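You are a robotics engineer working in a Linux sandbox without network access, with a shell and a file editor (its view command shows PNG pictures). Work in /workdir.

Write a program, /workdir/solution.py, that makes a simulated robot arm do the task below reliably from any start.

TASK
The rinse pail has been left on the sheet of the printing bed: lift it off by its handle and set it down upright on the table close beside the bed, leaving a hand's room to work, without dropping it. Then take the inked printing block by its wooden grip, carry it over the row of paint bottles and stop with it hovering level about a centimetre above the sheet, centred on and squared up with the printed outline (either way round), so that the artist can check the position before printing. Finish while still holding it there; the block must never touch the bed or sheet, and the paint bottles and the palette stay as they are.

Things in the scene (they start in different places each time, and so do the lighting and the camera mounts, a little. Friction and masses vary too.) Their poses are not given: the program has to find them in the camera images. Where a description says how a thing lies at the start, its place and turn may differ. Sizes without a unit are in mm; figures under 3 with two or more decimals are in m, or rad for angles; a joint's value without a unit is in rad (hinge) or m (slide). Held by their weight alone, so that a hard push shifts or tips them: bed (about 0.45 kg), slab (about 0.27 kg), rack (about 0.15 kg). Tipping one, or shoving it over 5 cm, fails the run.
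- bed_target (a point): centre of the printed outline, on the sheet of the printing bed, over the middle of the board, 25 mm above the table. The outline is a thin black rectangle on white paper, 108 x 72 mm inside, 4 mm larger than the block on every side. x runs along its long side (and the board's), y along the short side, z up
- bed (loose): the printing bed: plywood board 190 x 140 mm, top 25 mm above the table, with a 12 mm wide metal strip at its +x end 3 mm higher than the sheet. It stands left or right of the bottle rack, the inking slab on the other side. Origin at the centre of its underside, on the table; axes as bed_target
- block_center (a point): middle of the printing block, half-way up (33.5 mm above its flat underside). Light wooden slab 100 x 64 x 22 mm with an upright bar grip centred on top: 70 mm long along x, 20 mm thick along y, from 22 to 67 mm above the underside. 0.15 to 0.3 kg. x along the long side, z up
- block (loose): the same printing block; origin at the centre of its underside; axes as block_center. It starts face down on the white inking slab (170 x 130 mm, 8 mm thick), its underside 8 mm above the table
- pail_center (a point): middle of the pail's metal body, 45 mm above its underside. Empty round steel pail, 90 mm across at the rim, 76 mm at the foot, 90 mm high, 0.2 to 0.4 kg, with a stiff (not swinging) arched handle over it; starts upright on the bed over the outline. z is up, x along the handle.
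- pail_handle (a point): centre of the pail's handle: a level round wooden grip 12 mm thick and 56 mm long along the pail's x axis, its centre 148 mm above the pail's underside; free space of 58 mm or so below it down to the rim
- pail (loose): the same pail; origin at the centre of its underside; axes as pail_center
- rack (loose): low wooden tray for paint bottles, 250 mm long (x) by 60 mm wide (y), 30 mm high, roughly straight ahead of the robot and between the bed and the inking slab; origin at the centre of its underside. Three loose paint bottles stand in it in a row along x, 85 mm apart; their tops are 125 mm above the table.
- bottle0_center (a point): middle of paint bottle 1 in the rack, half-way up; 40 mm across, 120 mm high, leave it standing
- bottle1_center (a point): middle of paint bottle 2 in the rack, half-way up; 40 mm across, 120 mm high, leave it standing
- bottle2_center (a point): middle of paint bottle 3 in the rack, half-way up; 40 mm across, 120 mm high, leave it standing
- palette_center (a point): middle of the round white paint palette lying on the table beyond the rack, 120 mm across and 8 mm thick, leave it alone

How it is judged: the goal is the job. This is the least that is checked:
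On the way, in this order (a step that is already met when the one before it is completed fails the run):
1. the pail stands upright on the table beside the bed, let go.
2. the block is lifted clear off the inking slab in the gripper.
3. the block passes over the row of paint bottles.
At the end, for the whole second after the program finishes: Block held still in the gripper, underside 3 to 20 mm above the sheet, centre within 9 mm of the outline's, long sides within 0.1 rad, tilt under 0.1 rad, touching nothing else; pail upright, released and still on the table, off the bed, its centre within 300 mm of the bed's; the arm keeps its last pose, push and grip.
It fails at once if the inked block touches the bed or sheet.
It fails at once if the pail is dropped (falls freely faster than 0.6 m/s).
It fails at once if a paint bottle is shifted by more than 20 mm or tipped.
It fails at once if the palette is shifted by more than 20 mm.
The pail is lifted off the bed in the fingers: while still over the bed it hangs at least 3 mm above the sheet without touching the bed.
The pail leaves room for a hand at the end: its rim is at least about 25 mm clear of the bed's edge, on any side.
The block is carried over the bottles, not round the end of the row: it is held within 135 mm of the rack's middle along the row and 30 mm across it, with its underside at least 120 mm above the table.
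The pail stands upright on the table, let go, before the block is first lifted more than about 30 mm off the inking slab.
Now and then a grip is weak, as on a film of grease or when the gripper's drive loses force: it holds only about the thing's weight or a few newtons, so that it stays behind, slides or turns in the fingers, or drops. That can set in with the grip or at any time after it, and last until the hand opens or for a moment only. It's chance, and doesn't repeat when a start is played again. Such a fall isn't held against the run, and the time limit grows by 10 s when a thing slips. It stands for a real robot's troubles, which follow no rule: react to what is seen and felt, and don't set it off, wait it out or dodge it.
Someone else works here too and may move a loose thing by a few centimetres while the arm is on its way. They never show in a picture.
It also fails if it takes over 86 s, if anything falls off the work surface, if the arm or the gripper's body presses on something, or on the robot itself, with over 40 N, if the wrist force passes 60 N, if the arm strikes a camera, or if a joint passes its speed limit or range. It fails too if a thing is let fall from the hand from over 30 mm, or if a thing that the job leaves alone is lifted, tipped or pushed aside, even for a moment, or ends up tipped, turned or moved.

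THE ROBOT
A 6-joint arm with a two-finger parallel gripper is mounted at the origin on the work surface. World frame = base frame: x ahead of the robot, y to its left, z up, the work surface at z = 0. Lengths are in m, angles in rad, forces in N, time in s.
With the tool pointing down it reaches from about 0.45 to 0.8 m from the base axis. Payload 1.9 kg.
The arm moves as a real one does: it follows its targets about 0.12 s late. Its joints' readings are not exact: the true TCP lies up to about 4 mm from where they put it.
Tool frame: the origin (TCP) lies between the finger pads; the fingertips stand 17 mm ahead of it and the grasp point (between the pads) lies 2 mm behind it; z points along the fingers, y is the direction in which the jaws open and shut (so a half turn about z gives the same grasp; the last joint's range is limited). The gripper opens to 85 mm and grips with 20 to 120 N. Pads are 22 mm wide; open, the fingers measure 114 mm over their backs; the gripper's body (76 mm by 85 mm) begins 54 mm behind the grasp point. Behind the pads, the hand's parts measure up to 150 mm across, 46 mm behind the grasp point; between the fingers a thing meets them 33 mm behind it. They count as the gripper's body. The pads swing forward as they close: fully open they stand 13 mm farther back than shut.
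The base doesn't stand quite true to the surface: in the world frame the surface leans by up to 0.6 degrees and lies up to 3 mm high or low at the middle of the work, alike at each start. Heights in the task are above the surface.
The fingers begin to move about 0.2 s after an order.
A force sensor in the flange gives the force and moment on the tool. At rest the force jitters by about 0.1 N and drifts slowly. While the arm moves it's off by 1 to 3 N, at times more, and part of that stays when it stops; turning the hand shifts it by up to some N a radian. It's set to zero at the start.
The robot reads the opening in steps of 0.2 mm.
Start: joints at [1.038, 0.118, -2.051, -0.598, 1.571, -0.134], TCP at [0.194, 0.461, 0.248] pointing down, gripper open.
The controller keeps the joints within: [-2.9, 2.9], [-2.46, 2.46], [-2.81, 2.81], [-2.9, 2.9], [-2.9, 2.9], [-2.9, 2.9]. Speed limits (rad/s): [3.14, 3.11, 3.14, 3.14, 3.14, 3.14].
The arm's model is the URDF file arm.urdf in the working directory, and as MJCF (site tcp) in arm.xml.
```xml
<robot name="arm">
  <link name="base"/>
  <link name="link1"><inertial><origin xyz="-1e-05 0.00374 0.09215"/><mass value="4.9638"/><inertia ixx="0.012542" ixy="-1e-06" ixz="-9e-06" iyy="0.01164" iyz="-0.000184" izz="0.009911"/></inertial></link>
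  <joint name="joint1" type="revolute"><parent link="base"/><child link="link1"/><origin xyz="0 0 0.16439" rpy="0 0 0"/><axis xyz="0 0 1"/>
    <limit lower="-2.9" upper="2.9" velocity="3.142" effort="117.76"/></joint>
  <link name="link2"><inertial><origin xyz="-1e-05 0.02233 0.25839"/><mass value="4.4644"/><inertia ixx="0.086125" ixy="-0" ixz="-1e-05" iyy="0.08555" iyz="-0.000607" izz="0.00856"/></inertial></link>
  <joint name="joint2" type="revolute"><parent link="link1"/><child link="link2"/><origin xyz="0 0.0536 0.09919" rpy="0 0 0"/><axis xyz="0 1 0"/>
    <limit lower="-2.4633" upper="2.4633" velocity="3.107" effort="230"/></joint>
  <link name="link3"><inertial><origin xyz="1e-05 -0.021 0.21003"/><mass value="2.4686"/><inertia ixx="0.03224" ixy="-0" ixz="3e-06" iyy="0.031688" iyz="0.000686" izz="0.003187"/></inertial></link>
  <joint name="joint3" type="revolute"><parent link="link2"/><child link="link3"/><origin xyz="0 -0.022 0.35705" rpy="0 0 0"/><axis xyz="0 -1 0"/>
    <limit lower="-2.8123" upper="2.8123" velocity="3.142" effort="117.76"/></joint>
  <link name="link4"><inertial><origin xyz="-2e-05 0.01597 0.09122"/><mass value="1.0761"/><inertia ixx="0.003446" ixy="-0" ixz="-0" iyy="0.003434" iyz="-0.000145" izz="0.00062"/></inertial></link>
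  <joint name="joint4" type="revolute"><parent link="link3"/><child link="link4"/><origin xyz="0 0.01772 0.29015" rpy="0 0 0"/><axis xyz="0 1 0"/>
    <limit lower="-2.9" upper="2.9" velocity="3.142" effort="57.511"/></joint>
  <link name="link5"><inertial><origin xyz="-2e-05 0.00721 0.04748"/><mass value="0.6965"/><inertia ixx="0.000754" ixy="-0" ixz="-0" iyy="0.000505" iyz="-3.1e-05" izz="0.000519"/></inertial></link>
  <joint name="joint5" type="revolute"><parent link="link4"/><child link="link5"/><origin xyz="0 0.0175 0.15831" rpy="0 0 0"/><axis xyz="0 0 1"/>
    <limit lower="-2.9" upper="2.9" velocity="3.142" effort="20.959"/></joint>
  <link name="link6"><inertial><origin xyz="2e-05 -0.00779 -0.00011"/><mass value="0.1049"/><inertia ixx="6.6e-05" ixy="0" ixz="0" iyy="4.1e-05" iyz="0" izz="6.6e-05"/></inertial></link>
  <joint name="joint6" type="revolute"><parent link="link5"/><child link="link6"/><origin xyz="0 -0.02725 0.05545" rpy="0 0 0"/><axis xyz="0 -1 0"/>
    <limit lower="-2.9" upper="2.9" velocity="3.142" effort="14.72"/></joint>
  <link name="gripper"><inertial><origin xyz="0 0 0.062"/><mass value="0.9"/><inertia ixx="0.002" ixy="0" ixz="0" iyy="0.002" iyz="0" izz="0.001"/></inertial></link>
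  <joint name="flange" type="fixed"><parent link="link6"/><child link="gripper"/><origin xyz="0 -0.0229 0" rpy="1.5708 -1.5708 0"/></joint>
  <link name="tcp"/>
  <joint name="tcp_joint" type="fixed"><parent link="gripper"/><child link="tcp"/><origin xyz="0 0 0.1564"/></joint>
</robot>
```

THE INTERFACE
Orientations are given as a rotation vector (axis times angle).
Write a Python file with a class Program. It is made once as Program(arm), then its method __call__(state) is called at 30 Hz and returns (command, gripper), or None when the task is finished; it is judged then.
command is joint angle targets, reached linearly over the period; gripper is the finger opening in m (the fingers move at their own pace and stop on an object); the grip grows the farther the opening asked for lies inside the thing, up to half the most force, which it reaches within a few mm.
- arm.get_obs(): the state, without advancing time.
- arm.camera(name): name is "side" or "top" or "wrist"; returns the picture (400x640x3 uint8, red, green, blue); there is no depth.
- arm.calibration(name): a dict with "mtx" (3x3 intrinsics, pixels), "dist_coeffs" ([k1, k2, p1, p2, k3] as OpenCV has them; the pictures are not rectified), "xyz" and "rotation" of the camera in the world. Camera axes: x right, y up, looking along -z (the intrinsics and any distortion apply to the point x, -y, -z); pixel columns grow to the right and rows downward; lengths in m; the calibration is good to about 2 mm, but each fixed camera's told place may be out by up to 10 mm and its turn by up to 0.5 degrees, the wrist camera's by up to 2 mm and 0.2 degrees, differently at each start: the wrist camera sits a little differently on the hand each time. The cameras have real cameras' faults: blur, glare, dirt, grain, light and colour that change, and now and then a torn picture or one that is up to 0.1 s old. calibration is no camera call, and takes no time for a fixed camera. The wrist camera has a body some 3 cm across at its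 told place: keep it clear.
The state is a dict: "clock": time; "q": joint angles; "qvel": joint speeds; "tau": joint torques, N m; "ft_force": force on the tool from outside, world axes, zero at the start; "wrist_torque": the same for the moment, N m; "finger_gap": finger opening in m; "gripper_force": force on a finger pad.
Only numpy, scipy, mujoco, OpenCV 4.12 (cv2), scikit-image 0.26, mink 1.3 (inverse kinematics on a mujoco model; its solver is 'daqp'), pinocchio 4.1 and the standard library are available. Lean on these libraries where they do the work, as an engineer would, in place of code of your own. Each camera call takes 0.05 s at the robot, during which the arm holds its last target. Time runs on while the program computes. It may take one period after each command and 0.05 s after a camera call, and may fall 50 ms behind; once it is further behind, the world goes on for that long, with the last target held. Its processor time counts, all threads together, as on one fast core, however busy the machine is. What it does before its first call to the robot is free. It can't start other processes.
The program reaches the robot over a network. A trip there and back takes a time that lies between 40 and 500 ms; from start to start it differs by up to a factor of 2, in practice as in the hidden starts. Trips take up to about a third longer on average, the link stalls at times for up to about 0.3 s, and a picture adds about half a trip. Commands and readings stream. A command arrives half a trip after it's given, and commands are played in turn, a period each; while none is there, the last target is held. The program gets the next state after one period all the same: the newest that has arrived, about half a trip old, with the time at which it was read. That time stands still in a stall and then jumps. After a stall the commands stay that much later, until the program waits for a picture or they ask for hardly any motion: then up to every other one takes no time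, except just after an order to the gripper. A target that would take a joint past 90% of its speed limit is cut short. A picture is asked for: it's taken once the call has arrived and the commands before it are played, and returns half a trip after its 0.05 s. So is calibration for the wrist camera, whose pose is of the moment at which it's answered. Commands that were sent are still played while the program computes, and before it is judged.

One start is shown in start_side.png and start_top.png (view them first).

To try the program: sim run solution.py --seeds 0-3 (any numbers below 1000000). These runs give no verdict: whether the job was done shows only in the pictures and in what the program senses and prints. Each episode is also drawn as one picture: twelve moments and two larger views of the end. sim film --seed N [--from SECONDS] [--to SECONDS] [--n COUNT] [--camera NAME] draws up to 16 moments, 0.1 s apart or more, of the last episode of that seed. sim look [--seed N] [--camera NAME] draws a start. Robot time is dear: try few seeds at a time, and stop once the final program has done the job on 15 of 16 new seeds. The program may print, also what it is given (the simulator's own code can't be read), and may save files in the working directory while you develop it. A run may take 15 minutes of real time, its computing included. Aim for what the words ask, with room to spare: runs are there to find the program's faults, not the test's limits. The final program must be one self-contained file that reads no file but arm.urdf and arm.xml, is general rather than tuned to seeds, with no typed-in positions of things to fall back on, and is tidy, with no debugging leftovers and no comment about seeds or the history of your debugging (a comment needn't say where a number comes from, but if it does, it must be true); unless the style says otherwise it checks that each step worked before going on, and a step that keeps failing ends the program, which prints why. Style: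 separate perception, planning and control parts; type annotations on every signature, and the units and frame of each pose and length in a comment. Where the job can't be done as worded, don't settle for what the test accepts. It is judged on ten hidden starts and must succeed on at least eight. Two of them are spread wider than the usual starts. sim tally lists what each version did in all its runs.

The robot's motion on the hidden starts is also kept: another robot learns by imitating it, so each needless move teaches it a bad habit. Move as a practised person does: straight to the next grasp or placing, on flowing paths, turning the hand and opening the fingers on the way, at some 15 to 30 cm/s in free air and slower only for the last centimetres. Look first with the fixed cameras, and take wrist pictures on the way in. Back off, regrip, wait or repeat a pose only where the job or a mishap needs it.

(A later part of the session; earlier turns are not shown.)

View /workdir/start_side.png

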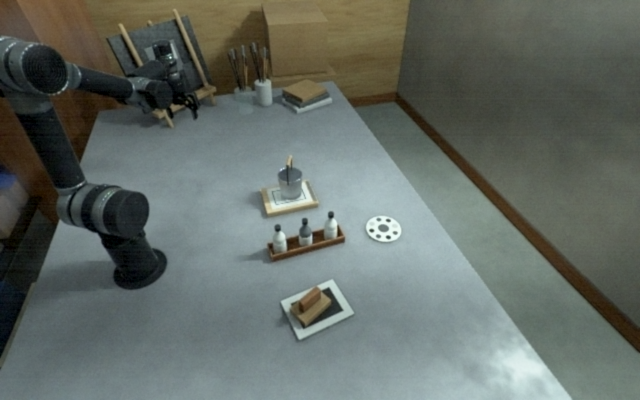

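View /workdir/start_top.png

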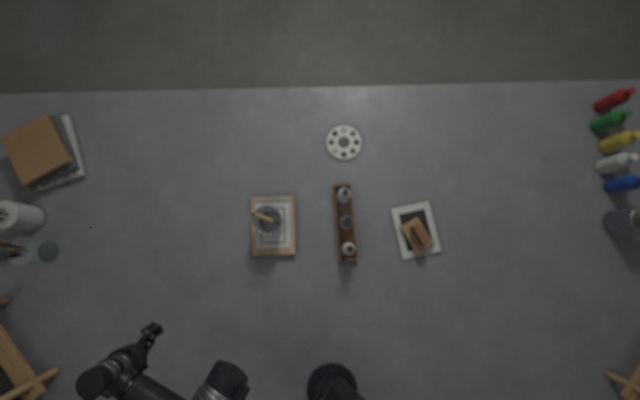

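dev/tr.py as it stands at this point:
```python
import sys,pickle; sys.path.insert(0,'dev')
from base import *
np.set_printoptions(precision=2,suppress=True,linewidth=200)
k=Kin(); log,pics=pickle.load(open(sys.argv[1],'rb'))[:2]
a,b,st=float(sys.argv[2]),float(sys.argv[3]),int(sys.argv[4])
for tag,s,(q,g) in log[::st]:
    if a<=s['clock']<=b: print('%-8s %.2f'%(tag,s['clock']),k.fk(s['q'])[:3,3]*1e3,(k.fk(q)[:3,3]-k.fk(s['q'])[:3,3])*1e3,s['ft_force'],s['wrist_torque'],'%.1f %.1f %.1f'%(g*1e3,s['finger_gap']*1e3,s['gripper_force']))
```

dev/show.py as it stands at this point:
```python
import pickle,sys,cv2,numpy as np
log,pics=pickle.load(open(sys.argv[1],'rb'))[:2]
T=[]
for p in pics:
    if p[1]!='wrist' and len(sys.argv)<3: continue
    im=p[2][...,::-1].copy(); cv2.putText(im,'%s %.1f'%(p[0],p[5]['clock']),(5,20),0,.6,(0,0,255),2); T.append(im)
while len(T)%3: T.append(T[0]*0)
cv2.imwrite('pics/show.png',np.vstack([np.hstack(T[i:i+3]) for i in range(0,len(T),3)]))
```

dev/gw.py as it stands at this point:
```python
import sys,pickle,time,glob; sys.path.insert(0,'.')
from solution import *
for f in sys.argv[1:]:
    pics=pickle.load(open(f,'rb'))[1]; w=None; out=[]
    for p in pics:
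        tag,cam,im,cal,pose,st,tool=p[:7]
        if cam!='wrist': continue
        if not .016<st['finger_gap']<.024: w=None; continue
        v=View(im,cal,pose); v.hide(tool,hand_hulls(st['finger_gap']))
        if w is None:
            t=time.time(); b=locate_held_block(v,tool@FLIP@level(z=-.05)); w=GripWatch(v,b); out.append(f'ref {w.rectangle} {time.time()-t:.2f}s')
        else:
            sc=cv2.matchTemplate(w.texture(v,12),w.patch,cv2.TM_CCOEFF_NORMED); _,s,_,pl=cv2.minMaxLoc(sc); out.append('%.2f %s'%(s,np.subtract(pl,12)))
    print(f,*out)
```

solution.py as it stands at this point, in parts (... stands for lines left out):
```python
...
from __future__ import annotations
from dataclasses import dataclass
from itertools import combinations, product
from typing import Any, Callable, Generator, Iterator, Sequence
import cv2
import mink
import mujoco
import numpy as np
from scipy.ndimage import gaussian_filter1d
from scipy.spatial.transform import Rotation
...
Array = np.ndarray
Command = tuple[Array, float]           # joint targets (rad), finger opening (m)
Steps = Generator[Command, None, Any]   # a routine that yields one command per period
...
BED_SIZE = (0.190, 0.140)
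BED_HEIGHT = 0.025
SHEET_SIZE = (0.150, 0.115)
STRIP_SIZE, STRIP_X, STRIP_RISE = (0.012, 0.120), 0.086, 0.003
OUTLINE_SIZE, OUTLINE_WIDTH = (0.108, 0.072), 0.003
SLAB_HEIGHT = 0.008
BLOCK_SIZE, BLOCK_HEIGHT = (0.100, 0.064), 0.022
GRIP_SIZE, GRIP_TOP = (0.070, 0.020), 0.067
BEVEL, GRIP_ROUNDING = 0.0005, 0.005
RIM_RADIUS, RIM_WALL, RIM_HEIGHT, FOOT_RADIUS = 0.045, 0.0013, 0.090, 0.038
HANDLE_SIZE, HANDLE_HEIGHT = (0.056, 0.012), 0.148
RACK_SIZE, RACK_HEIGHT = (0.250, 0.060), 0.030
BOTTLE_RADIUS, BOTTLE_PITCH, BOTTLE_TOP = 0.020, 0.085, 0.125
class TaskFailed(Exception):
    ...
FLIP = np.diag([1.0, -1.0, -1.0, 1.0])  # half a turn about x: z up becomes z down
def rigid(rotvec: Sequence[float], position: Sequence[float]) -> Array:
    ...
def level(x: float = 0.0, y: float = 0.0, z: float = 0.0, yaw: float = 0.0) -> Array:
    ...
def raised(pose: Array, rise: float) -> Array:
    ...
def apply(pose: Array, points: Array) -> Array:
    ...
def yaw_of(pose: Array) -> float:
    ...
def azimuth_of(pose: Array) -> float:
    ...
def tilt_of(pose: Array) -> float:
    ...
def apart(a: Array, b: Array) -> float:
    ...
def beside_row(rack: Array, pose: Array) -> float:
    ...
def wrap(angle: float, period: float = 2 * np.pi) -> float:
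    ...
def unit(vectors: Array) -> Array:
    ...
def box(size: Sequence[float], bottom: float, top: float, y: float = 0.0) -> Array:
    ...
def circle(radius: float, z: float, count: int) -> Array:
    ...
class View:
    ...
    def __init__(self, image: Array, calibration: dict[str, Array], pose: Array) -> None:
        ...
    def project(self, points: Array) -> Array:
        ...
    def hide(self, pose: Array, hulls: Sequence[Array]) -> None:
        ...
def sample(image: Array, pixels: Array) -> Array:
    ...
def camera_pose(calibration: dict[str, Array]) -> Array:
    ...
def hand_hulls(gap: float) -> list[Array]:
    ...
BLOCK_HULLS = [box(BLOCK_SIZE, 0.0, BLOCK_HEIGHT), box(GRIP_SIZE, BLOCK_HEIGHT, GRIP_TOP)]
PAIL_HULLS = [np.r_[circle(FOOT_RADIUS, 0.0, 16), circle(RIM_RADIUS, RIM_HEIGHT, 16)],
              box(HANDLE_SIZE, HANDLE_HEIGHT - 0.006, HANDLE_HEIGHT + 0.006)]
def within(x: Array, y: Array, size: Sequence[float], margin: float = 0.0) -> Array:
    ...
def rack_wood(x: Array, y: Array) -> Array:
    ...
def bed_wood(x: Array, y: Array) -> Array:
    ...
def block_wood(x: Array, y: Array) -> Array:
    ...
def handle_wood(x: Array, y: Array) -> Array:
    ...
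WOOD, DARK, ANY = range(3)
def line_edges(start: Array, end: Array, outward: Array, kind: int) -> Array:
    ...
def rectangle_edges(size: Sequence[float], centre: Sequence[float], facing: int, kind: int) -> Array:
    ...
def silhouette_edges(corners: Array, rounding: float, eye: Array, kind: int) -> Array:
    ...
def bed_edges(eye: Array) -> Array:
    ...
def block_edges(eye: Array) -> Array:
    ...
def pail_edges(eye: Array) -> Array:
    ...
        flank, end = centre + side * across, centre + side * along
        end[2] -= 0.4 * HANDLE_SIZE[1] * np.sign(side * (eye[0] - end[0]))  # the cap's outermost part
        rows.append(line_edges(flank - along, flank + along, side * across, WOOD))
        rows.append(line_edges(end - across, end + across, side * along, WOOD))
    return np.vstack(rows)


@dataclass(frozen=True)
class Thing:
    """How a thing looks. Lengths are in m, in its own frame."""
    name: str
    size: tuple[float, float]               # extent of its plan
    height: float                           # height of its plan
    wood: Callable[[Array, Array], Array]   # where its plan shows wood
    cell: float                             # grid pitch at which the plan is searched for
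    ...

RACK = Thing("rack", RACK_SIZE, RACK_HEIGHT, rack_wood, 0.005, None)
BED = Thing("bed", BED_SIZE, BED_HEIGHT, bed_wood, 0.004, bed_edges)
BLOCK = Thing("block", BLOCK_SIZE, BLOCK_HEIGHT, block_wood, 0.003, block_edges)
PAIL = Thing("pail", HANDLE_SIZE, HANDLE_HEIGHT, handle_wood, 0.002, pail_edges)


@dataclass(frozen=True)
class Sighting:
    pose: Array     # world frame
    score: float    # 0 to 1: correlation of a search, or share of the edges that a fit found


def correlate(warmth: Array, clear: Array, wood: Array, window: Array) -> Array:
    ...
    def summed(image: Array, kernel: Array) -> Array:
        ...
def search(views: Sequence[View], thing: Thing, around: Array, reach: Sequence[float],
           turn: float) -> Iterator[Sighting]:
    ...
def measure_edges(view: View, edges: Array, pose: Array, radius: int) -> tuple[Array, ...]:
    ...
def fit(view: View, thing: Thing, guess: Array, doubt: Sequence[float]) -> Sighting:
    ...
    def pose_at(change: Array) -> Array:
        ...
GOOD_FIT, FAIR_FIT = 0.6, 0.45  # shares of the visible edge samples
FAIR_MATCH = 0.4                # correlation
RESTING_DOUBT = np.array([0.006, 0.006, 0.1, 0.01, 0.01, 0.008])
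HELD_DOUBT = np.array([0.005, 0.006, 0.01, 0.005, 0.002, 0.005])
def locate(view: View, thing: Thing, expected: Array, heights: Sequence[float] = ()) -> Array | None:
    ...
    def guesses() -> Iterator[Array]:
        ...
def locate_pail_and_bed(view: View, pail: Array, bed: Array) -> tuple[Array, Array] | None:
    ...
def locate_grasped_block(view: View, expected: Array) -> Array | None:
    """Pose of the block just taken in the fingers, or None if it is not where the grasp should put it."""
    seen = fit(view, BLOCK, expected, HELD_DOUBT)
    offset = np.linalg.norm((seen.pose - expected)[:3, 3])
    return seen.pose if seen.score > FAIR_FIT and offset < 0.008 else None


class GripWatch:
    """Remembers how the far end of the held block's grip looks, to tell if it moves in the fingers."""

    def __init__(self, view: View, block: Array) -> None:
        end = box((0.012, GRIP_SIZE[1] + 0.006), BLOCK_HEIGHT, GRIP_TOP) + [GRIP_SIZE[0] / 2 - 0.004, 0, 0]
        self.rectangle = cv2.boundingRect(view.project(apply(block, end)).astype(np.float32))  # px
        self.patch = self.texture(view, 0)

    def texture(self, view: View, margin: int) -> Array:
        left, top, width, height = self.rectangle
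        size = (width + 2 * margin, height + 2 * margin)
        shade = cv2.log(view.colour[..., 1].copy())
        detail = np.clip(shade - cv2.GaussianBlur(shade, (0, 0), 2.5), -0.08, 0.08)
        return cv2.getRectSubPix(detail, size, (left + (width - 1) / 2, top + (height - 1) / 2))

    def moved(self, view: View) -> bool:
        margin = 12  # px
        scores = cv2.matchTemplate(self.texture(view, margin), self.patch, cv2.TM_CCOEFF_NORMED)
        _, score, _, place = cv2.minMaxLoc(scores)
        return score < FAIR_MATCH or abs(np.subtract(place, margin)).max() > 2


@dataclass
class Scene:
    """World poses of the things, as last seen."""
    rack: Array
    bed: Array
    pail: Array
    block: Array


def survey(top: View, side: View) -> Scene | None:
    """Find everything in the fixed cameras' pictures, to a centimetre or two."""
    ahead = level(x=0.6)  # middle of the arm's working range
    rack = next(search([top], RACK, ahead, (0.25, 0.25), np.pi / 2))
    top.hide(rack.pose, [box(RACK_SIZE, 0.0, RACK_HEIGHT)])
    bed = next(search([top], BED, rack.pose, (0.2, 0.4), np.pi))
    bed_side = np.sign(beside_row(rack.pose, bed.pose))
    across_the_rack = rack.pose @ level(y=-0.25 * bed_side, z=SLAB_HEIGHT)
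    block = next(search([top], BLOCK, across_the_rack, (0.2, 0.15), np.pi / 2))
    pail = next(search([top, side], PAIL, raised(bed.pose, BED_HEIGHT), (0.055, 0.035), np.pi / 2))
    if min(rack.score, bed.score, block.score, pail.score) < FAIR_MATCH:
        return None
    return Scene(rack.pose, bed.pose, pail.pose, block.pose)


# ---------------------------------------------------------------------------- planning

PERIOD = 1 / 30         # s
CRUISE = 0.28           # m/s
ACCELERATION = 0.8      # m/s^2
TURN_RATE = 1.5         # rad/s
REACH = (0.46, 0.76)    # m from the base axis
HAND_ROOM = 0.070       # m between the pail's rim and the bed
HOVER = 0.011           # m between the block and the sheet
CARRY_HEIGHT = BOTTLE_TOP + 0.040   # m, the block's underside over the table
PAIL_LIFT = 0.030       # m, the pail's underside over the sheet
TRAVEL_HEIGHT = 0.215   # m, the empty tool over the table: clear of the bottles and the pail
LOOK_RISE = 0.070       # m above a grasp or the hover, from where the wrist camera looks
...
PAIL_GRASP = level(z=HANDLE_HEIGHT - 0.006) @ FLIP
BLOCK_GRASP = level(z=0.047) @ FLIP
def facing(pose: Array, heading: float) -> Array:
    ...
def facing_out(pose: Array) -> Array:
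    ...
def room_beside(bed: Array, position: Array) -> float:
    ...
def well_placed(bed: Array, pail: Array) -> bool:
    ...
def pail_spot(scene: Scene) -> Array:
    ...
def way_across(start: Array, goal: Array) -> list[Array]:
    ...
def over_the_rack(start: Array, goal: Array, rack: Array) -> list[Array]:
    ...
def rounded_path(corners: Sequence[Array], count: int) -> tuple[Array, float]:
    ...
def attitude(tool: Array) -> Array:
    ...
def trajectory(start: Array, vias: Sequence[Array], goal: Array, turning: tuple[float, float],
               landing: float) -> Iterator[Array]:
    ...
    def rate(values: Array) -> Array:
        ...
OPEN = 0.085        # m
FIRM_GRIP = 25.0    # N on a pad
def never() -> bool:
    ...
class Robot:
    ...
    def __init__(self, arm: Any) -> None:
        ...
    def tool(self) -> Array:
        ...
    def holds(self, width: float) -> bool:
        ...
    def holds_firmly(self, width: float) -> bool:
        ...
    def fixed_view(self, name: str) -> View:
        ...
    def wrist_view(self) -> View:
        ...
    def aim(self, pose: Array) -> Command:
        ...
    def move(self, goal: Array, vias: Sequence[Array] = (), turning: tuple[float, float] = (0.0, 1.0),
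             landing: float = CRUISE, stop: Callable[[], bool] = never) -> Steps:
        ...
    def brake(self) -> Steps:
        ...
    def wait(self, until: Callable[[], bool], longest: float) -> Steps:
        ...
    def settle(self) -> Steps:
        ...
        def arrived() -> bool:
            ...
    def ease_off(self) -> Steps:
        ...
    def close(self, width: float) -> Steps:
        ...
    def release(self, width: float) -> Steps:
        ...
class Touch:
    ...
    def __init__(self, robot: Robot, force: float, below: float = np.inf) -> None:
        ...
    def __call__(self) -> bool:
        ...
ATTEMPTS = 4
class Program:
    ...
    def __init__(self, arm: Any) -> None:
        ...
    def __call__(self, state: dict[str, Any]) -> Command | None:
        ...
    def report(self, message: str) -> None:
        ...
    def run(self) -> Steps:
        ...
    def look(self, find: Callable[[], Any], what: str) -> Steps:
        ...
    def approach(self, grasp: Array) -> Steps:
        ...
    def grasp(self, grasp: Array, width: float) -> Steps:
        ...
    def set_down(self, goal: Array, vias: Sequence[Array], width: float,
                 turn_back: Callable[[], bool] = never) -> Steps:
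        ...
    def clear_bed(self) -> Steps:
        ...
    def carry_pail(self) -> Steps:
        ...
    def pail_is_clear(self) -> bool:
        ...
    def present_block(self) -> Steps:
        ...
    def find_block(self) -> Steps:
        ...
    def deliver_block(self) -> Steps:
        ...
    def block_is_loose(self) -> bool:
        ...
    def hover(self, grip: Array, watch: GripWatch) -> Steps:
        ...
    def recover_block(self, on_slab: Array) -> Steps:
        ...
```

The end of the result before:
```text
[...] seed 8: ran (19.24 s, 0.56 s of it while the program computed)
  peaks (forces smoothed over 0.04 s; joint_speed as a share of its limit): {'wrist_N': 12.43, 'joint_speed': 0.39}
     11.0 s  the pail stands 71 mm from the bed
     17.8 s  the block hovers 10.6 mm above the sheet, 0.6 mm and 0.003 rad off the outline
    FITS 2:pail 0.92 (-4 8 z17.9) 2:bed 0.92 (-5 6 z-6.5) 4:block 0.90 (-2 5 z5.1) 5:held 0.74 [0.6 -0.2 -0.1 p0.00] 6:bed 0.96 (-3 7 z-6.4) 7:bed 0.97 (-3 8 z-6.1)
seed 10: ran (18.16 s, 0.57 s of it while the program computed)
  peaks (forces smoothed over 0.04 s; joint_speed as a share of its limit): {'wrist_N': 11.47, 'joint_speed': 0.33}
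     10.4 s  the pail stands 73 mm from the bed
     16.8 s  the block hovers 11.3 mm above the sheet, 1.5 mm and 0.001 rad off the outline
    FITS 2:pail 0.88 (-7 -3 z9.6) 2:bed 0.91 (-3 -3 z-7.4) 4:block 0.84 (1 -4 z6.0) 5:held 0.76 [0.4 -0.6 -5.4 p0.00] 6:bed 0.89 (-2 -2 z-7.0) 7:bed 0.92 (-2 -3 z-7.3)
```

```bash
cd /workdir; python dev/tr.py data/run_7.pkl 12.6 23 3; python dev/show.py data/run_7.pkl; python dev/gw.py 2>/dev/null; grep drawn data/out_7.txt data/out_10.txt
```

View /workdir/pics/show.png

```text
         12.69 [472.62 350.25  46.3 ] [0.38 0.1  0.22] [-0.01 -2.26  0.54] [-0.05 -0.01 -0.02] 0.0 60.1 0.0
         12.79 [472.66 350.26  46.34] [0.34 0.09 0.18] [ 0.35 -2.4   0.21] [-0.05 -0.01 -0.02] 0.0 51.7 0.0
         12.89 [472.66 350.26  46.34] [0.34 0.09 0.18] [ 0.52 -2.4   0.46] [-0.05 -0.01 -0.03] 0.0 36.8 0.0
         12.99 [472.64 350.31  46.35] [0.36 0.04 0.17] [-0.7   0.28  1.93] [ 0.47  0.14 -0.03] 0.0 21.8 1.7
         13.23 [472.91 350.41  46.66] [ 0.08 -0.06  0.41] [-0.36 -2.26  2.7 ] [-0.14  0.13 -0.03] 0.0 19.3 58.7
         13.33 [472.91 350.41  46.65] [ 0.09 -0.06  4.72] [-0.39 -2.27  2.93] [-0.15  0.12 -0.03] 0.0 19.3 58.7
         13.43 [472.92 350.4   46.66] [ 0.08 -0.05 16.42] [-0.   -2.7   2.53] [-0.13  0.1  -0.03] 0.0 19.3 58.7
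         13.53 [471.95 349.85  48.06] [ 1.04  0.49 34.98] [ 0.14 -3.47 -3.19] [-0.07  0.01 -0.03] 0.0 19.3 58.5
         13.63 [471.72 349.71  58.36] [ 1.25 -0.1  51.12] [-0.18 -3.09 -2.85] [-0.06  0.   -0.03] 0.0 19.3 58.5
         13.73 [471.09 349.35  76.65] [ 1.73 -4.3  60.33] [-0.09 -3.62 -3.79] [-0.08  0.01 -0.03] 0.0 19.3 58.5
         13.83 [470.81 349.2  101.95] [  1.65 -14.83  60.67] [ 0.03 -3.17 -2.55] [-0.06 -0.01 -0.02] 0.0 19.3 58.5
         13.93 [470.28 347.27 130.4 ] [  1.61 -30.59  53.53] [-0.01 -1.79 -3.07] [ 0.01  0.01 -0.02] 0.0 19.3 58.5
         14.03 [470.17 338.57 157.22] [  0.94 -45.25  41.64] [-0.77 -2.71 -2.67] [-0.01  0.04 -0.02] 0.0 19.3 58.5
         14.13 [471.78 323.38 181.9 ] [ -1.55 -56.54  25.6 ] [-0.17 -1.95 -0.97] [ 0.01 -0.02 -0.02] 0.0 19.3 58.5
         14.23 [471.46 301.08 198.53] [ -2.14 -61.89  12.76] [-0.38 -2.17 -0.83] [-0.03 -0.   -0.02] 0.0 19.3 58.5
         14.33 [470.63 274.93 208.12] [ -2.23 -63.7    3.88] [-0.38 -2.69 -1.78] [-0.04  0.01 -0.02] 0.0 19.3 58.5
         14.43 [469.74 247.23 212.48] [ -2.27 -63.99  -0.48] [-0.26 -2.69 -1.53] [-0.06 -0.01 -0.03] 0.0 19.3 58.5
         14.53 [467.69 218.74 212.19] [ -1.15 -63.48  -0.19] [-0.33 -2.94 -2.6 ] [-0.08  0.02 -0.03] 0.0 19.3 58.5
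         14.63 [466.71 190.64 211.87] [ -1.09 -63.37   0.13] [-0.51 -2.59 -2.73] [-0.07  0.02 -0.01] 0.0 19.3 58.5
         14.73 [465.94 162.64 211.82] [ -1.25 -63.36   0.18] [-1.01 -2.81 -1.88] [-0.06  0.01 -0.03] 0.0 19.3 58.5
         14.83 [465.19 134.67 211.84] [ -1.42 -63.36   0.16] [-0.08 -2.25 -2.17] [-0.07  0.02 -0.03] 0.0 19.3 58.5
         14.93 [464.44 106.68 211.86] [ -1.6  -63.36   0.14] [-0.97 -2.67  0.02] [-0.07  0.01 -0.03] 0.0 19.3 58.5
         15.03 [463.69  78.71 211.89] [ -1.77 -63.37   0.11] [-0.91 -3.12 -1.46] [-0.07  0.01 -0.03] 0.0 19.3 58.5
         15.13 [462.94  50.72 211.91] [ -1.94 -63.37   0.06] [-0.13 -3.43 -1.18] [-0.08  0.   -0.04] 0.0 19.3 58.5
         15.23 [462.19  22.75 211.92] [ -2.12 -63.36  -0.72] [-0.03 -3.52 -1.98] [-0.07  0.03 -0.03] 0.0 19.3 58.5
         15.33 [461.45  -5.23 211.89] [ -2.3  -63.18  -3.63] [-0.47 -3.8  -1.69] [-0.08  0.01 -0.04] 0.0 19.3 58.5
         15.43 [460.78 -33.22 212.36] [ -2.51 -62.1  -10.94] [-0.62 -2.45 -1.4 ] [-0.08  0.01 -0.03] 0.0 19.3 58.5
         15.53 [459.86 -60.95 210.88] [ -2.3  -55.55 -22.02] [-1.64 -3.6  -1.77] [-0.08  0.02 -0.04] 0.0 19.3 58.5
         15.63 [459.53 -87.92 205.25] [ -2.28 -38.09 -33.29] [-1.21 -4.4  -1.45] [-0.11  0.03 -0.04] 0.0 19.3 58.5
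         15.73 [ 459.9  -110.33  194.72] [ -2.69 -16.95 -38.48] [ 0.02 -5.67 -1.8 ] [-0.2   0.02 -0.04] 0.0 19.3 58.5
         15.83 [ 459.41 -122.23  178.28] [ -2.2   -5.04 -30.01] [-0.14 -4.95 -1.91] [-0.18  0.02 -0.04] 0.0 19.3 58.5
         15.93 [ 458.41 -125.    161.12] [ -1.21  -2.27 -15.15] [-1.45 -4.23 -2.05] [-0.12  0.02 -0.04] 0.0 19.3 58.5
         16.03 [ 457.7  -124.87  150.48] [-0.5  -2.4  -4.59] [-1.26 -3.61 -1.92] [-0.08  0.03 -0.03] 0.0 19.3 58.5
         16.13 [ 458.02 -125.2   147.49] [-0.82 -2.08 -1.6 ] [-0.97 -3.69 -2.08] [-0.09  0.02 -0.03] 0.0 19.3 58.9
         16.38 [ 457.84 -126.82  147.18] [-0.63 -0.45 -1.55] [-0.52 -3.51 -1.49] [-0.08  0.02 -0.03] 0.0 19.2 62.7
         16.48 [ 457.54 -127.09  146.64] [-0.34 -0.02 -5.27] [-0.34 -3.54 -1.4 ] [-0.08  0.02 -0.04] 0.0 19.2 62.7
         16.58 [ 457.49 -127.26  146.08] [ -0.33   0.58 -16.64] [-1.14 -3.59 -1.12] [-0.08  0.03 -0.04] 0.0 19.2 62.7
         16.68 [ 457.96 -127.47  142.98] [ -0.83   1.23 -29.63] [-0.14 -3.4  -0.52] [-0.08  0.01 -0.04] 0.0 19.2 62.7
         16.78 [ 458.14 -127.55  132.79] [ -1.03   1.5  -31.61] [-0.24 -3.83 -0.71] [-0.08  0.   -0.04] 0.0 19.2 62.7
         16.88 [ 457.4  -127.23  116.82] [ -0.28   1.25 -23.8 ] [-0.02 -4.3  -1.68] [-0.09  0.02 -0.03] 0.0 19.2 62.7
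         16.98 [ 456.37 -126.79  102.47] [  0.74   0.82 -14.93] [-0.62 -3.99 -2.19] [-0.07  0.02 -0.05] 0.0 19.2 62.8
         17.08 [ 456.2  -126.71   93.3 ] [ 0.91  0.74 -9.91] [-0.28 -3.61 -2.09] [-0.08  0.02 -0.04] 0.0 19.2 62.8
         17.18 [ 456.42 -126.8    87.7 ] [ 0.69  0.83 -8.3 ] [-0.6  -3.7  -1.02] [-0.08  0.02 -0.05] 0.0 19.2 62.8
         17.28 [ 456.84 -126.87   83.98] [ 0.27  0.9  -7.3 ] [-0.42 -4.56 -1.22] [-0.09  0.   -0.04] 0.0 19.2 62.8
         17.38 [ 457.05 -126.84   80.34] [ 0.06  0.87 -3.91] [-0.8  -4.02 -1.4 ] [-0.1   0.02 -0.04] 0.0 19.2 62.8
         17.48 [ 456.8  -126.67   77.09] [ 0.31  0.71 -0.65] [-0.71 -4.16 -2.2 ] [-0.09  0.02 -0.05] 0.0 19.2 62.8
         17.88 [ 456.91 -126.62   76.41] [ 0.2   0.65 -0.04] [-0.72 -3.92 -1.21] [-0.08  0.01 -0.04] 0.0 19.2 62.8
         17.98 [ 456.92 -126.62   76.41] [0.2  0.66 0.53] [-0.65 -3.84 -1.53] [-0.09  0.01 -0.05] 0.0 19.2 62.8
         18.08 [ 456.92 -126.62   76.41] [0.2  0.65 4.92] [-0.76 -3.77 -1.49] [-0.09  0.01 -0.05] 0.0 19.2 62.8
         18.18 [ 456.95 -126.55   76.47] [ 0.16  0.58 16.48] [-0.81 -4.01 -2.33] [-0.06  0.05 -0.04] 0.0 19.2 62.8
         18.28 [ 456.12 -125.92   78.89] [ 0.99  0.01 34.  ] [-0.32 -4.03 -2.87] [-0.1   0.   -0.05] 0.0 19.2 62.8
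         18.38 [ 454.19 -124.92   87.74] [ 3.    1.15 51.44] [-0.82 -3.5  -3.48] [-0.09  0.05 -0.04] 0.0 19.2 62.8
         18.48 [ 453.9  -124.63  105.7 ] [ 3.57  9.44 59.83] [-1.08 -3.94 -2.97] [-0.1   0.04 -0.04] 0.0 19.2 62.8
         18.58 [ 454.73 -122.99  131.22] [ 3.31 24.73 56.07] [-0.95 -4.66 -2.61] [-0.16  0.03 -0.04] 0.0 19.2 62.8
         18.68 [ 455.97 -115.91  158.75] [ 2.86 41.26 42.94] [-0.78 -4.61 -2.06] [-0.19  0.02 -0.05] 0.0 19.2 62.8
         18.78 [ 457.13 -100.83  182.26] [ 2.59 52.98 26.92] [-0.72 -4.98 -1.5 ] [-0.18  0.02 -0.05] 0.0 19.2 62.8
         18.88 [458.14 -78.61 198.43] [ 2.5  58.57 13.34] [-0.69 -4.21 -0.1 ] [-0.13  0.03 -0.04] 0.0 19.2 62.8
         18.98 [458.94 -52.38 207.02] [ 2.64 60.31  4.98] [-0.43 -4.23 -1.33] [-0.1   0.03 -0.04] 0.0 19.2 62.8
         19.08 [459.62 -24.68 210.07] [ 2.89 60.6   1.93] [-0.02 -4.4  -1.61] [-0.1   0.02 -0.04] 0.0 19.2 62.8
         19.18 [460.2    3.32 210.49] [ 3.24 60.58  1.51] [ 0.61 -4.59 -2.72] [-0.09  0.02 -0.04] 0.0 19.2 62.8
         19.28 [461.19  31.28 212.  ] [ 3.19 60.61 -0.  ] [-0.63 -5.07 -2.15] [-0.09  0.02 -0.04] 0.0 19.2 62.9
         19.38 [462.2   59.22 212.48] [ 3.11 60.65 -0.48] [-0.34 -4.92 -2.89] [-0.1   0.02 -0.04] 0.0 19.2 62.9
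         19.48 [463.08  87.16 212.38] [ 3.17 60.7  -0.38] [-1.17 -4.15 -2.54] [-0.09  0.02 -0.03] 0.0 19.2 63.0
         19.58 [464.   115.09 212.37] [ 3.17 60.75 -0.37] [ 0.51 -4.19 -1.33] [-0.09  0.02 -0.03] 0.0 19.2 63.0
         19.68 [464.94 143.03 212.38] [ 3.17 60.8  -0.38] [ 0.07 -3.47 -2.15] [-0.08  0.01 -0.02] 0.0 19.2 63.0
         19.78 [465.87 170.97 212.39] [ 3.17 60.83 -0.74] [-0.23 -4.29 -2.36] [-0.09  0.01 -0.04] 0.0 19.2 63.0
         19.88 [466.81 198.9  212.41] [ 3.15 60.68 -3.62] [ 0.42 -2.45 -1.9 ] [-0.08  0.01 -0.02] 0.0 19.2 63.0
         19.98 [467.85 226.86 212.19] [  3.02  59.56 -10.88] [-0.46 -3.6  -1.61] [-0.08  0.01 -0.03] 0.0 19.2 63.0
         20.08 [469.02 254.7  210.17] [  2.65  55.96 -22.38] [ 0.08 -2.85 -0.25] [-0.06 -0.02 -0.03] 0.0 19.2 63.0
         20.18 [468.99 281.22 202.61] [  3.32  48.61 -34.81] [ 0.98 -2.43 -1.05] [-0.08  0.02 -0.03] 0.0 19.2 63.0
         20.28 [469.94 305.87 190.32] [  2.78  36.43 -47.33] [ 0.41 -2.26 -0.24] [-0.03 -0.01 -0.03] 0.0 19.2 63.0
         20.38 [470.73 326.   171.67] [  2.21  22.52 -55.35] [ 0.18 -2.12 -0.97] [-0.01 -0.   -0.02] 0.0 19.2 63.0
         20.48 [471.02 339.67 147.5 ] [  1.97  10.57 -53.87] [-0.57 -2.58 -0.83] [-0.   -0.01 -0.04] 0.0 19.2 63.0
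         20.58 [472.28 347.65 122.12] [  0.72   2.7  -44.24] [ 0.05 -2.97 -1.63] [ 0.   -0.02 -0.02] 0.0 19.2 63.0
         20.68 [472.79 350.42  98.76] [  0.21  -0.07 -31.45] [-0.06 -2.97 -1.97] [-0.04 -0.01 -0.03] 0.0 19.2 63.0
         20.78 [472.35 350.43  80.96] [  0.64  -0.09 -20.71] [ 0.14 -3.02 -1.78] [-0.07  0.   -0.02] 0.0 19.2 63.0
         20.88 [472.49 350.52  69.68] [  0.51  -0.17 -14.15] [-0.08 -2.9  -1.67] [-0.08 -0.01 -0.03] 0.0 19.2 63.0
         20.98 [472.88 350.75  62.44] [  0.11  -0.4  -10.15] [-0.03 -2.92 -1.27] [-0.07 -0.01 -0.02] 0.0 19.2 63.0
         21.08 [473.   350.82  57.27] [-0.   -0.47 -7.21] [-0.02 -2.93 -1.72] [-0.07  0.01 -0.02] 0.0 19.2 63.0
         21.18 [472.98 350.8   53.58] [ 0.01 -0.45 -5.49] [ 0.13 -3.01 -1.1 ] [-0.07 -0.01 -0.03] 0.0 19.2 63.0
         21.28 [473.25 350.94  51.46] [-0.25 -0.59 -4.92] [-3.13 -3.24 12.49] [-0.42  0.24 -0.08] 0.0 19.2 64.9
         21.38 [474.35 351.3   51.39] [-1.35 -0.95  0.07] [-4.83 -4.55 22.37] [-1.09  0.91 -0.11] 85.0 19.2 66.2
         21.48 [474.71 351.41  51.43] [-1.72 -1.06  0.03] [-3.29 -4.89 16.05] [-1.12  0.8  -0.11] 85.0 19.2 65.5
         21.58 [474.15 351.11  51.51] [-1.15 -0.76 -0.05] [ 1.2  -1.95  5.36] [-0.09 -0.18  0.01] 85.0 19.2 64.0
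         21.68 [473.54 350.77  50.88] [-0.55 -0.42  0.58] [ 0.02 -2.92  0.31] [-0.07  0.01 -0.02] 85.0 27.5 0.0
         21.78 [473.08 350.5   50.35] [-0.08 -0.16  2.04] [ 0.18 -3.   -0.05] [-0.06  0.01 -0.03] 85.0 42.4 0.0
         21.88 [473.01 350.45  50.62] [-0.01 -0.11  8.47] [ 0.48 -2.81  0.05] [-0.07 -0.01 -0.03] 85.0 57.3 0.0
         21.98 [472.9  350.39  51.79] [ 0.1  -0.05 21.96] [ 0.55 -2.69 -0.8 ] [-0.06 -0.01 -0.02] 85.0 71.6 0.0
         22.08 [472.46 350.14  57.14] [ 0.53  0.21 36.42] [-0.17 -3.17 -1.01] [-0.08  0.01 -0.02] 85.0 84.3 0.0
         22.18 [471.93 349.84  70.13] [ 1.06  0.5  38.36] [-0.24 -2.82 -0.96] [-0.07  0.01 -0.01] 85.0 85.0 0.0
         22.28 [470.85 349.21  88.08] [ 2.14  1.13 27.38] [ 0.07 -4.25 -0.18] [-0.08  0.01 -0.02] 85.0 85.0 0.0
         22.38 [471.42 349.55 105.27] [ 1.57  0.8  11.25] [-0.32 -3.07  0.29] [-0.06  0.01 -0.03] 85.0 85.0 0.0
         22.48 [472.05 349.92 114.63] [0.94 0.43 1.89] [ 0.07 -3.53  0.36] [-0.08  0.01 -0.03] 85.0 85.0 0.0
         22.58 [472.19 349.98 116.12] [0.81 0.36 0.36] [-0.24 -2.74 -0.77] [-0.07  0.01 -0.02] 60.0 85.0 0.0
         22.82 [472.63 350.24 116.51] [ 0.57  0.06 -2.28] [-0.12 -2.88 -0.16] [-0.06  0.01 -0.02] 60.0 85.0 0.0
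         22.93 [472.79 350.34 116.67] [  1.18  -0.2  -11.74] [ 0.13 -2.72 -0.47] [-0.06 -0.   -0.02] 60.0 85.0 0.0
data/out_7.txt:seed 7 drawn, picture: /workdir/pics/film_29_7.png
data/out_10.txt:seed 10 drawn, picture: /workdir/pics/film_31_10.png
```

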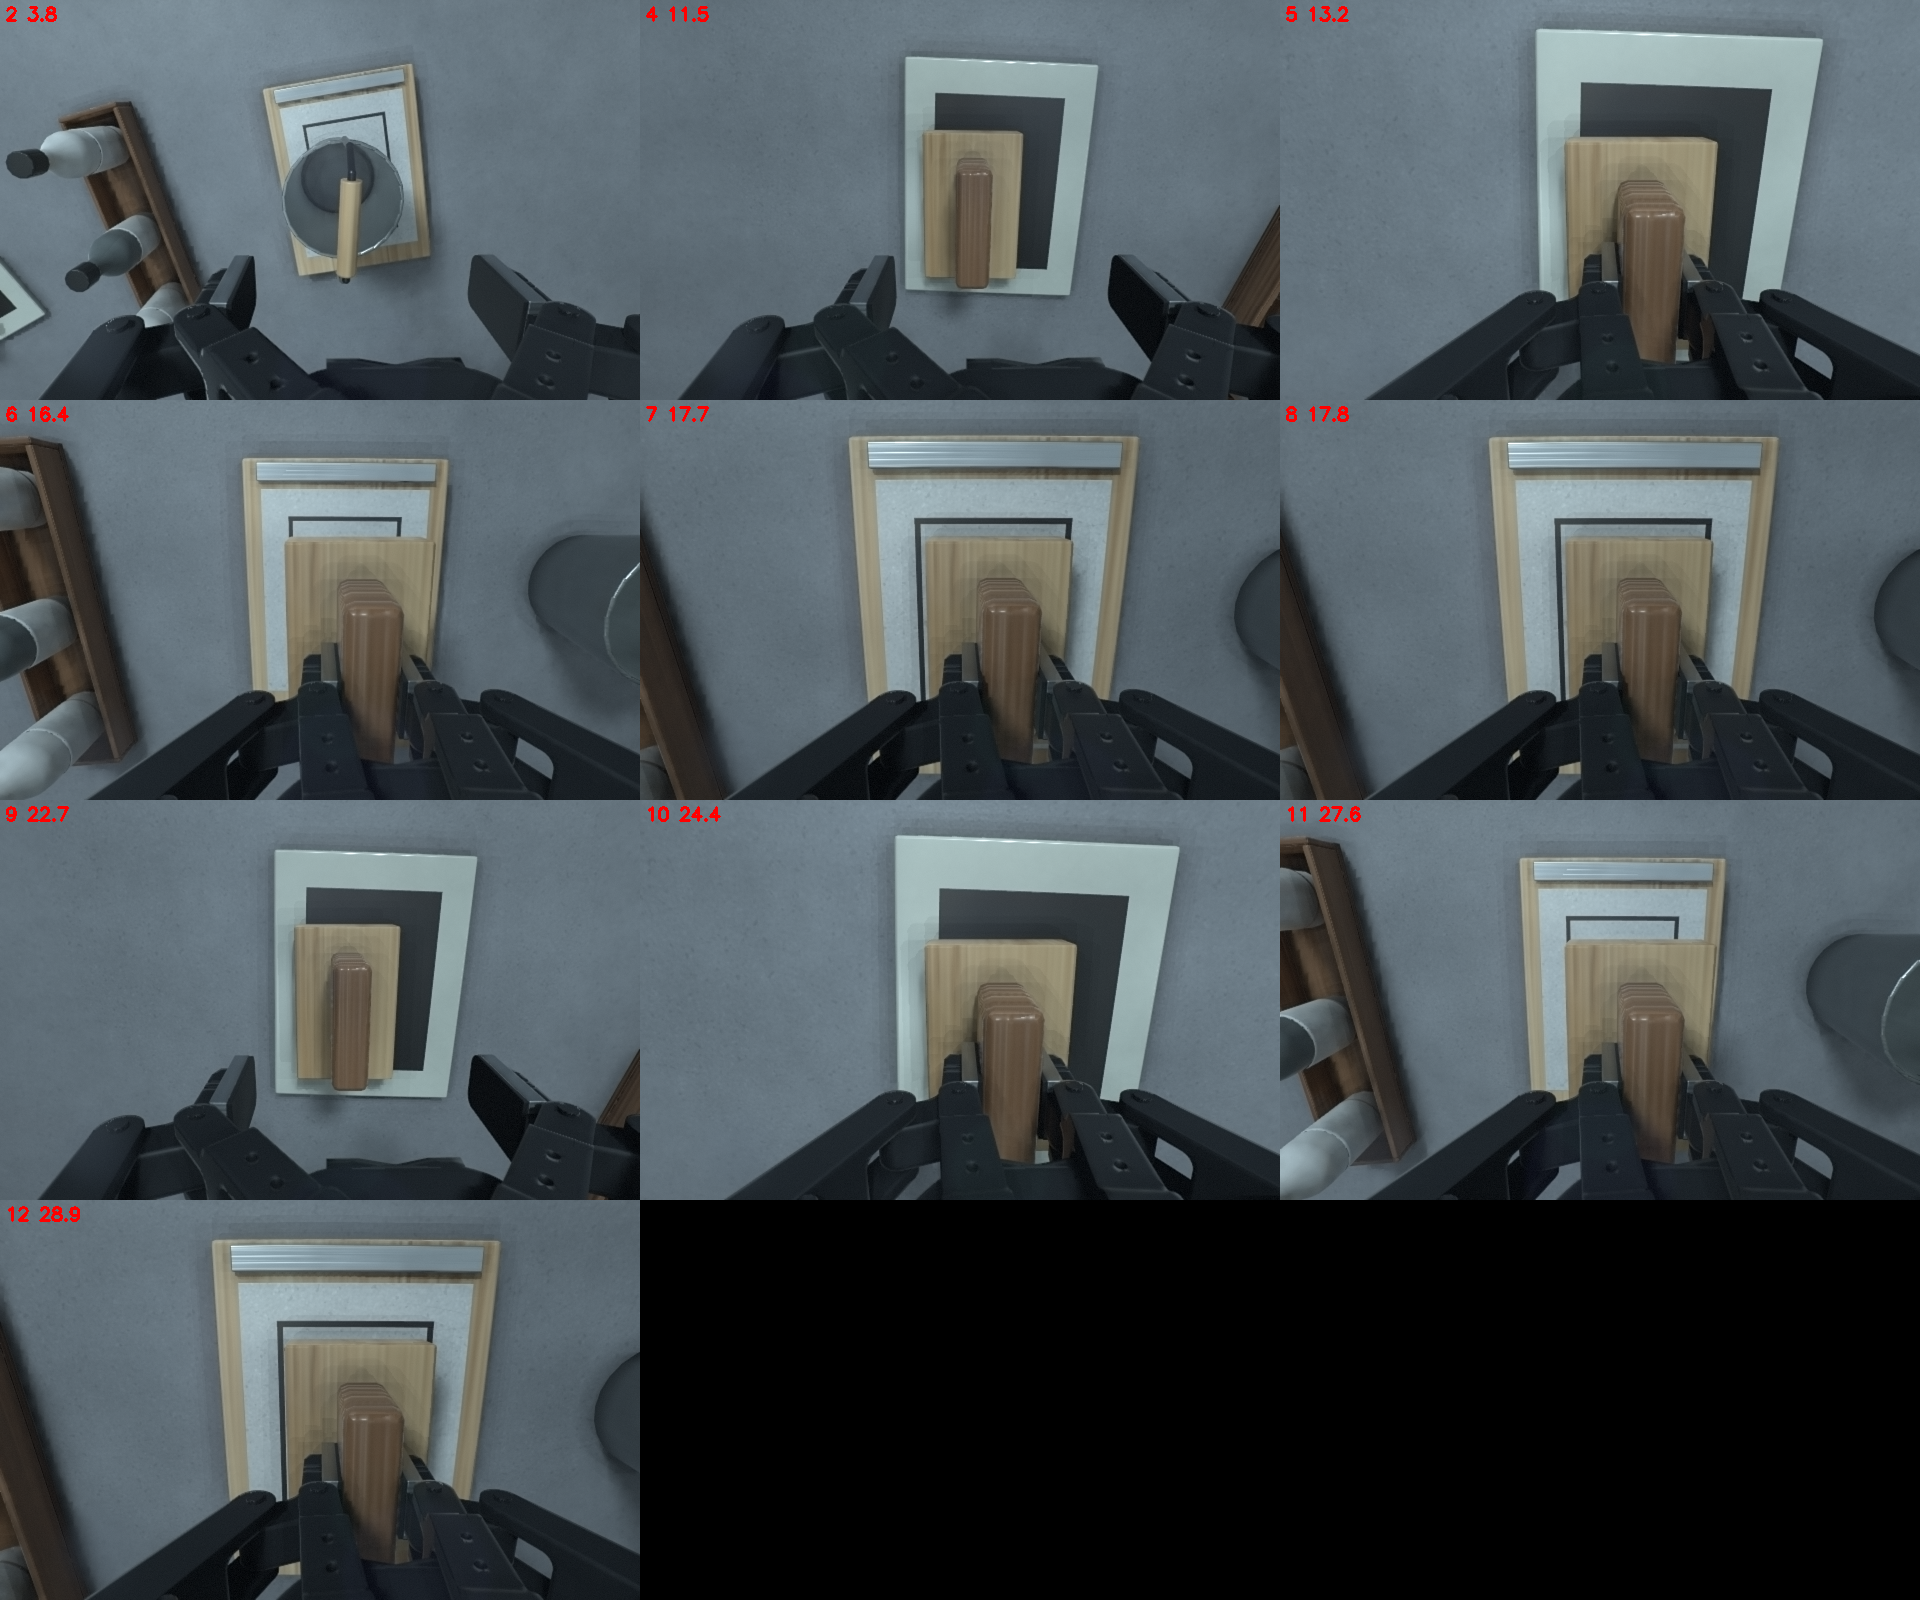

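```bash
cd /workdir; python - <<'E'
exec(open('dev/ed.py').read())
between('class GripWatch','@dataclass\nclass Scene','''class GripWatch:
    """Remembers the grain of the block as grasped, to measure how it later slips in the fingers."""

    def __init__(self, view: View, block: Array) -> None:
        def patch(x: Array | float, y: Array, z: Array | float) -> Array:
            return np.stack(np.meshgrid(x, y, z), -1).reshape(-1, 3)

        end, half = GRIP_SIZE[0] / 2, BLOCK_SIZE[1] / 2 - 0.002
        across = np.linspace(-0.008, 0.008, 10)
        self.points = np.vstack([  # m, block frame: the faces that the wrist camera sees
            patch(np.linspace(end + 0.002, BLOCK_SIZE[0] / 2, 12), np.linspace(-half, half, 45), BLOCK_HEIGHT),
            patch(end, across, np.linspace(BLOCK_HEIGHT - 0.004, GRIP_TOP - GRIP_ROUNDING, 30)),
            patch(np.linspace(end - 0.014, end, 24), across, GRIP_TOP)])
        self.in_camera = view.world_to_camera @ block  # the block as grasped, camera frame
        self.grain = self.read(view, self.detail(view), np.zeros((1, 3)))[0]

    @staticmethod
    def detail(view: View) -> Array:
        shade = cv2.log(view.colour[..., 1].copy())
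        return np.tanh((shade - cv2.GaussianBlur(shade, (0, 0), 3.0)) / 0.05)

    @staticmethod
    def displacement(slip: Array) -> Array:
        """Pose in the grasped block's frame after a slip: along x (m), down (m), about the pads (rad)."""
        pads = (BLOCK_HEIGHT + GRIP_TOP) / 2
        return rigid((0, slip[2], 0), (slip[0], 0, pads - slip[1])) @ level(z=-pads)

    def read(self, view: View, detail: Array, slips: Array) -> Array:
        """The normalised grain that the picture shows, one row for each supposed slip."""
        points = np.array([apply(view.pose @ self.in_camera @ self.displacement(slip), self.points)
                           for slip in slips])
        grain = sample(detail, view.project(points))
        return unit(grain - grain.mean(1, keepdims=True))

    def slip(self, view: View) -> Array | None:
        """The block's displacement since the grasp, or None if no small slip explains the picture."""
        detail = self.detail(view)
        slips = np.array(list(product([0.0], np.arange(0, 0.016, 0.001), np.linspace(-0.15, 0.15, 11))))
        nudges = np.array(list(product((0, -1, 1), repeat=3))) * [0.0004, 0.0005, 0.008]
        for _ in range(4):
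            scores = self.read(view, detail, slips) @ self.grain
            best = slips[scores.argmax()]
            slips = best + nudges
        return self.displacement(best) if scores.max() > FAIR_MATCH else None


''')
save()
E
cat > dev/gw.py <<'E'
import sys,pickle,time,glob; sys.path.insert(0,'.')
from solution import *
import solution as S; S.FAIR_MATCH=-1
for f in sys.argv[1:]:
    pics=pickle.load(open(f,'rb'))[1]; w=None; out=[]
    for p in pics:
        tag,cam,im,cal,pose,st,tool=p[:7]
        if cam!='wrist': continue
        if not .016<st['finger_gap']<.024: w=None; continue
        v=View(im,cal,pose); v.hide(tool,hand_hulls(st['finger_gap']))
        if w is None:
            b=fit(v,BLOCK,tool@FLIP@level(z=-.049),HELD_DOUBT).pose; w=GripWatch(v,b); out.append('ref')
        else:
            t=time.time(); D=w.slip(v); t=time.time()-t; P=D@level(z=.0445); sl=np.array([[P[0,3],.0445-P[2,3],np.arcsin(D[0,2])],[0,0,0],[0,.02,0],[.01,0,0]])
            out.append('| %s x%.1f z%.1f p%.3f'%((w.read(v,w.detail(v),sl)@w.grain).round(2),D[0,3]*1e3,D[2,3]*1e3,D[0,2]))
    print(f,*out,round(t,3))
E
python dev/gw.py data/p?.pkl data/run_*.pkl
```

```text
data/p0.pkl ref | [ 0.65  0.64 -0.04  0.1 ] x0.0 z0.5 p0.000 | [0.63 0.62 0.04 0.08] x0.0 z0.5 p0.000 | [0.65 0.64 0.08 0.04] x0.0 z0.5 p0.000 0.022
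data/p1.pkl ref | [ 0.7   0.7  -0.14  0.1 ] x0.0 z0.0 p0.000 | [ 0.72  0.72 -0.13  0.06] x0.0 z0.0 p0.000 | [ 0.75  0.75 -0.06  0.22] x0.0 z0.0 p0.000 0.024
data/p2.pkl ref | [ 0.9   0.89 -0.19  0.13] x0.0 z0.5 p0.000 | [ 0.9   0.9  -0.16  0.12] x0.0 z0.5 p0.000 | [ 0.91  0.91 -0.21  0.11] x0.0 z0.5 p0.000 0.022
data/run_10.pkl ref | [ 0.79  0.79 -0.15  0.02] x0.0 z0.0 p0.000 | [ 0.82  0.82 -0.12  0.05] x0.0 z0.0 p0.000 0.023
data/run_11.pkl ref | [ 0.95  0.95 -0.03  0.08] x0.0 z0.0 p0.000 0.022
data/run_3.pkl ref | [ 0.66  0.66 -0.01  0.16] x-0.4 z0.0 p0.008 | [ 0.72  0.71 -0.04  0.08] x-0.4 z0.0 p0.008 0.024
data/run_4.pkl ref | [ 0.68  0.67 -0.05  0.19] x-0.4 z0.5 p0.008 | [ 0.78  0.76 -0.03  0.1 ] x-0.4 z0.5 p0.008 0.024
data/run_5.pkl ref | [ 0.95  0.95  0.01 -0.01] x0.0 z0.0 p0.000 0.023
data/run_6.pkl ref | [ 0.78  0.78 -0.12 -0.  ] x0.0 z0.0 p0.000 | [ 0.78  0.78 -0.09 -0.05] x0.0 z0.0 p0.000 0.023
data/run_7.pkl ref | [ 0.66  0.32 -0.02 -0.12] x0.0 z-2.0 p0.000 | [ 0.73 -0.06 -0.05  0.07] x-0.8 z-6.0 p0.008 | [ 0.73 -0.06 -0.04  0.06] x-0.8 z-6.0 p0.008 ref | [ 0.7   0.7  -0.11  0.05] x0.0 z0.0 p0.000 | [ 0.74  0.74 -0.14  0.17] x0.0 z0.0 p0.000 0.023
data/run_8.pkl ref | [0.82 0.8  0.05 0.11] x-0.4 z0.5 p0.008 | [0.86 0.86 0.15 0.07] x0.0 z0.0 p0.000 0.023
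data/run_9.pkl ref | [ 0.94  0.93  0.01 -0.16] x0.4 z0.0 p-0.008 | [ 0.95  0.94 -0.02 -0.03] x0.4 z0.0 p-0.008 0.023
```

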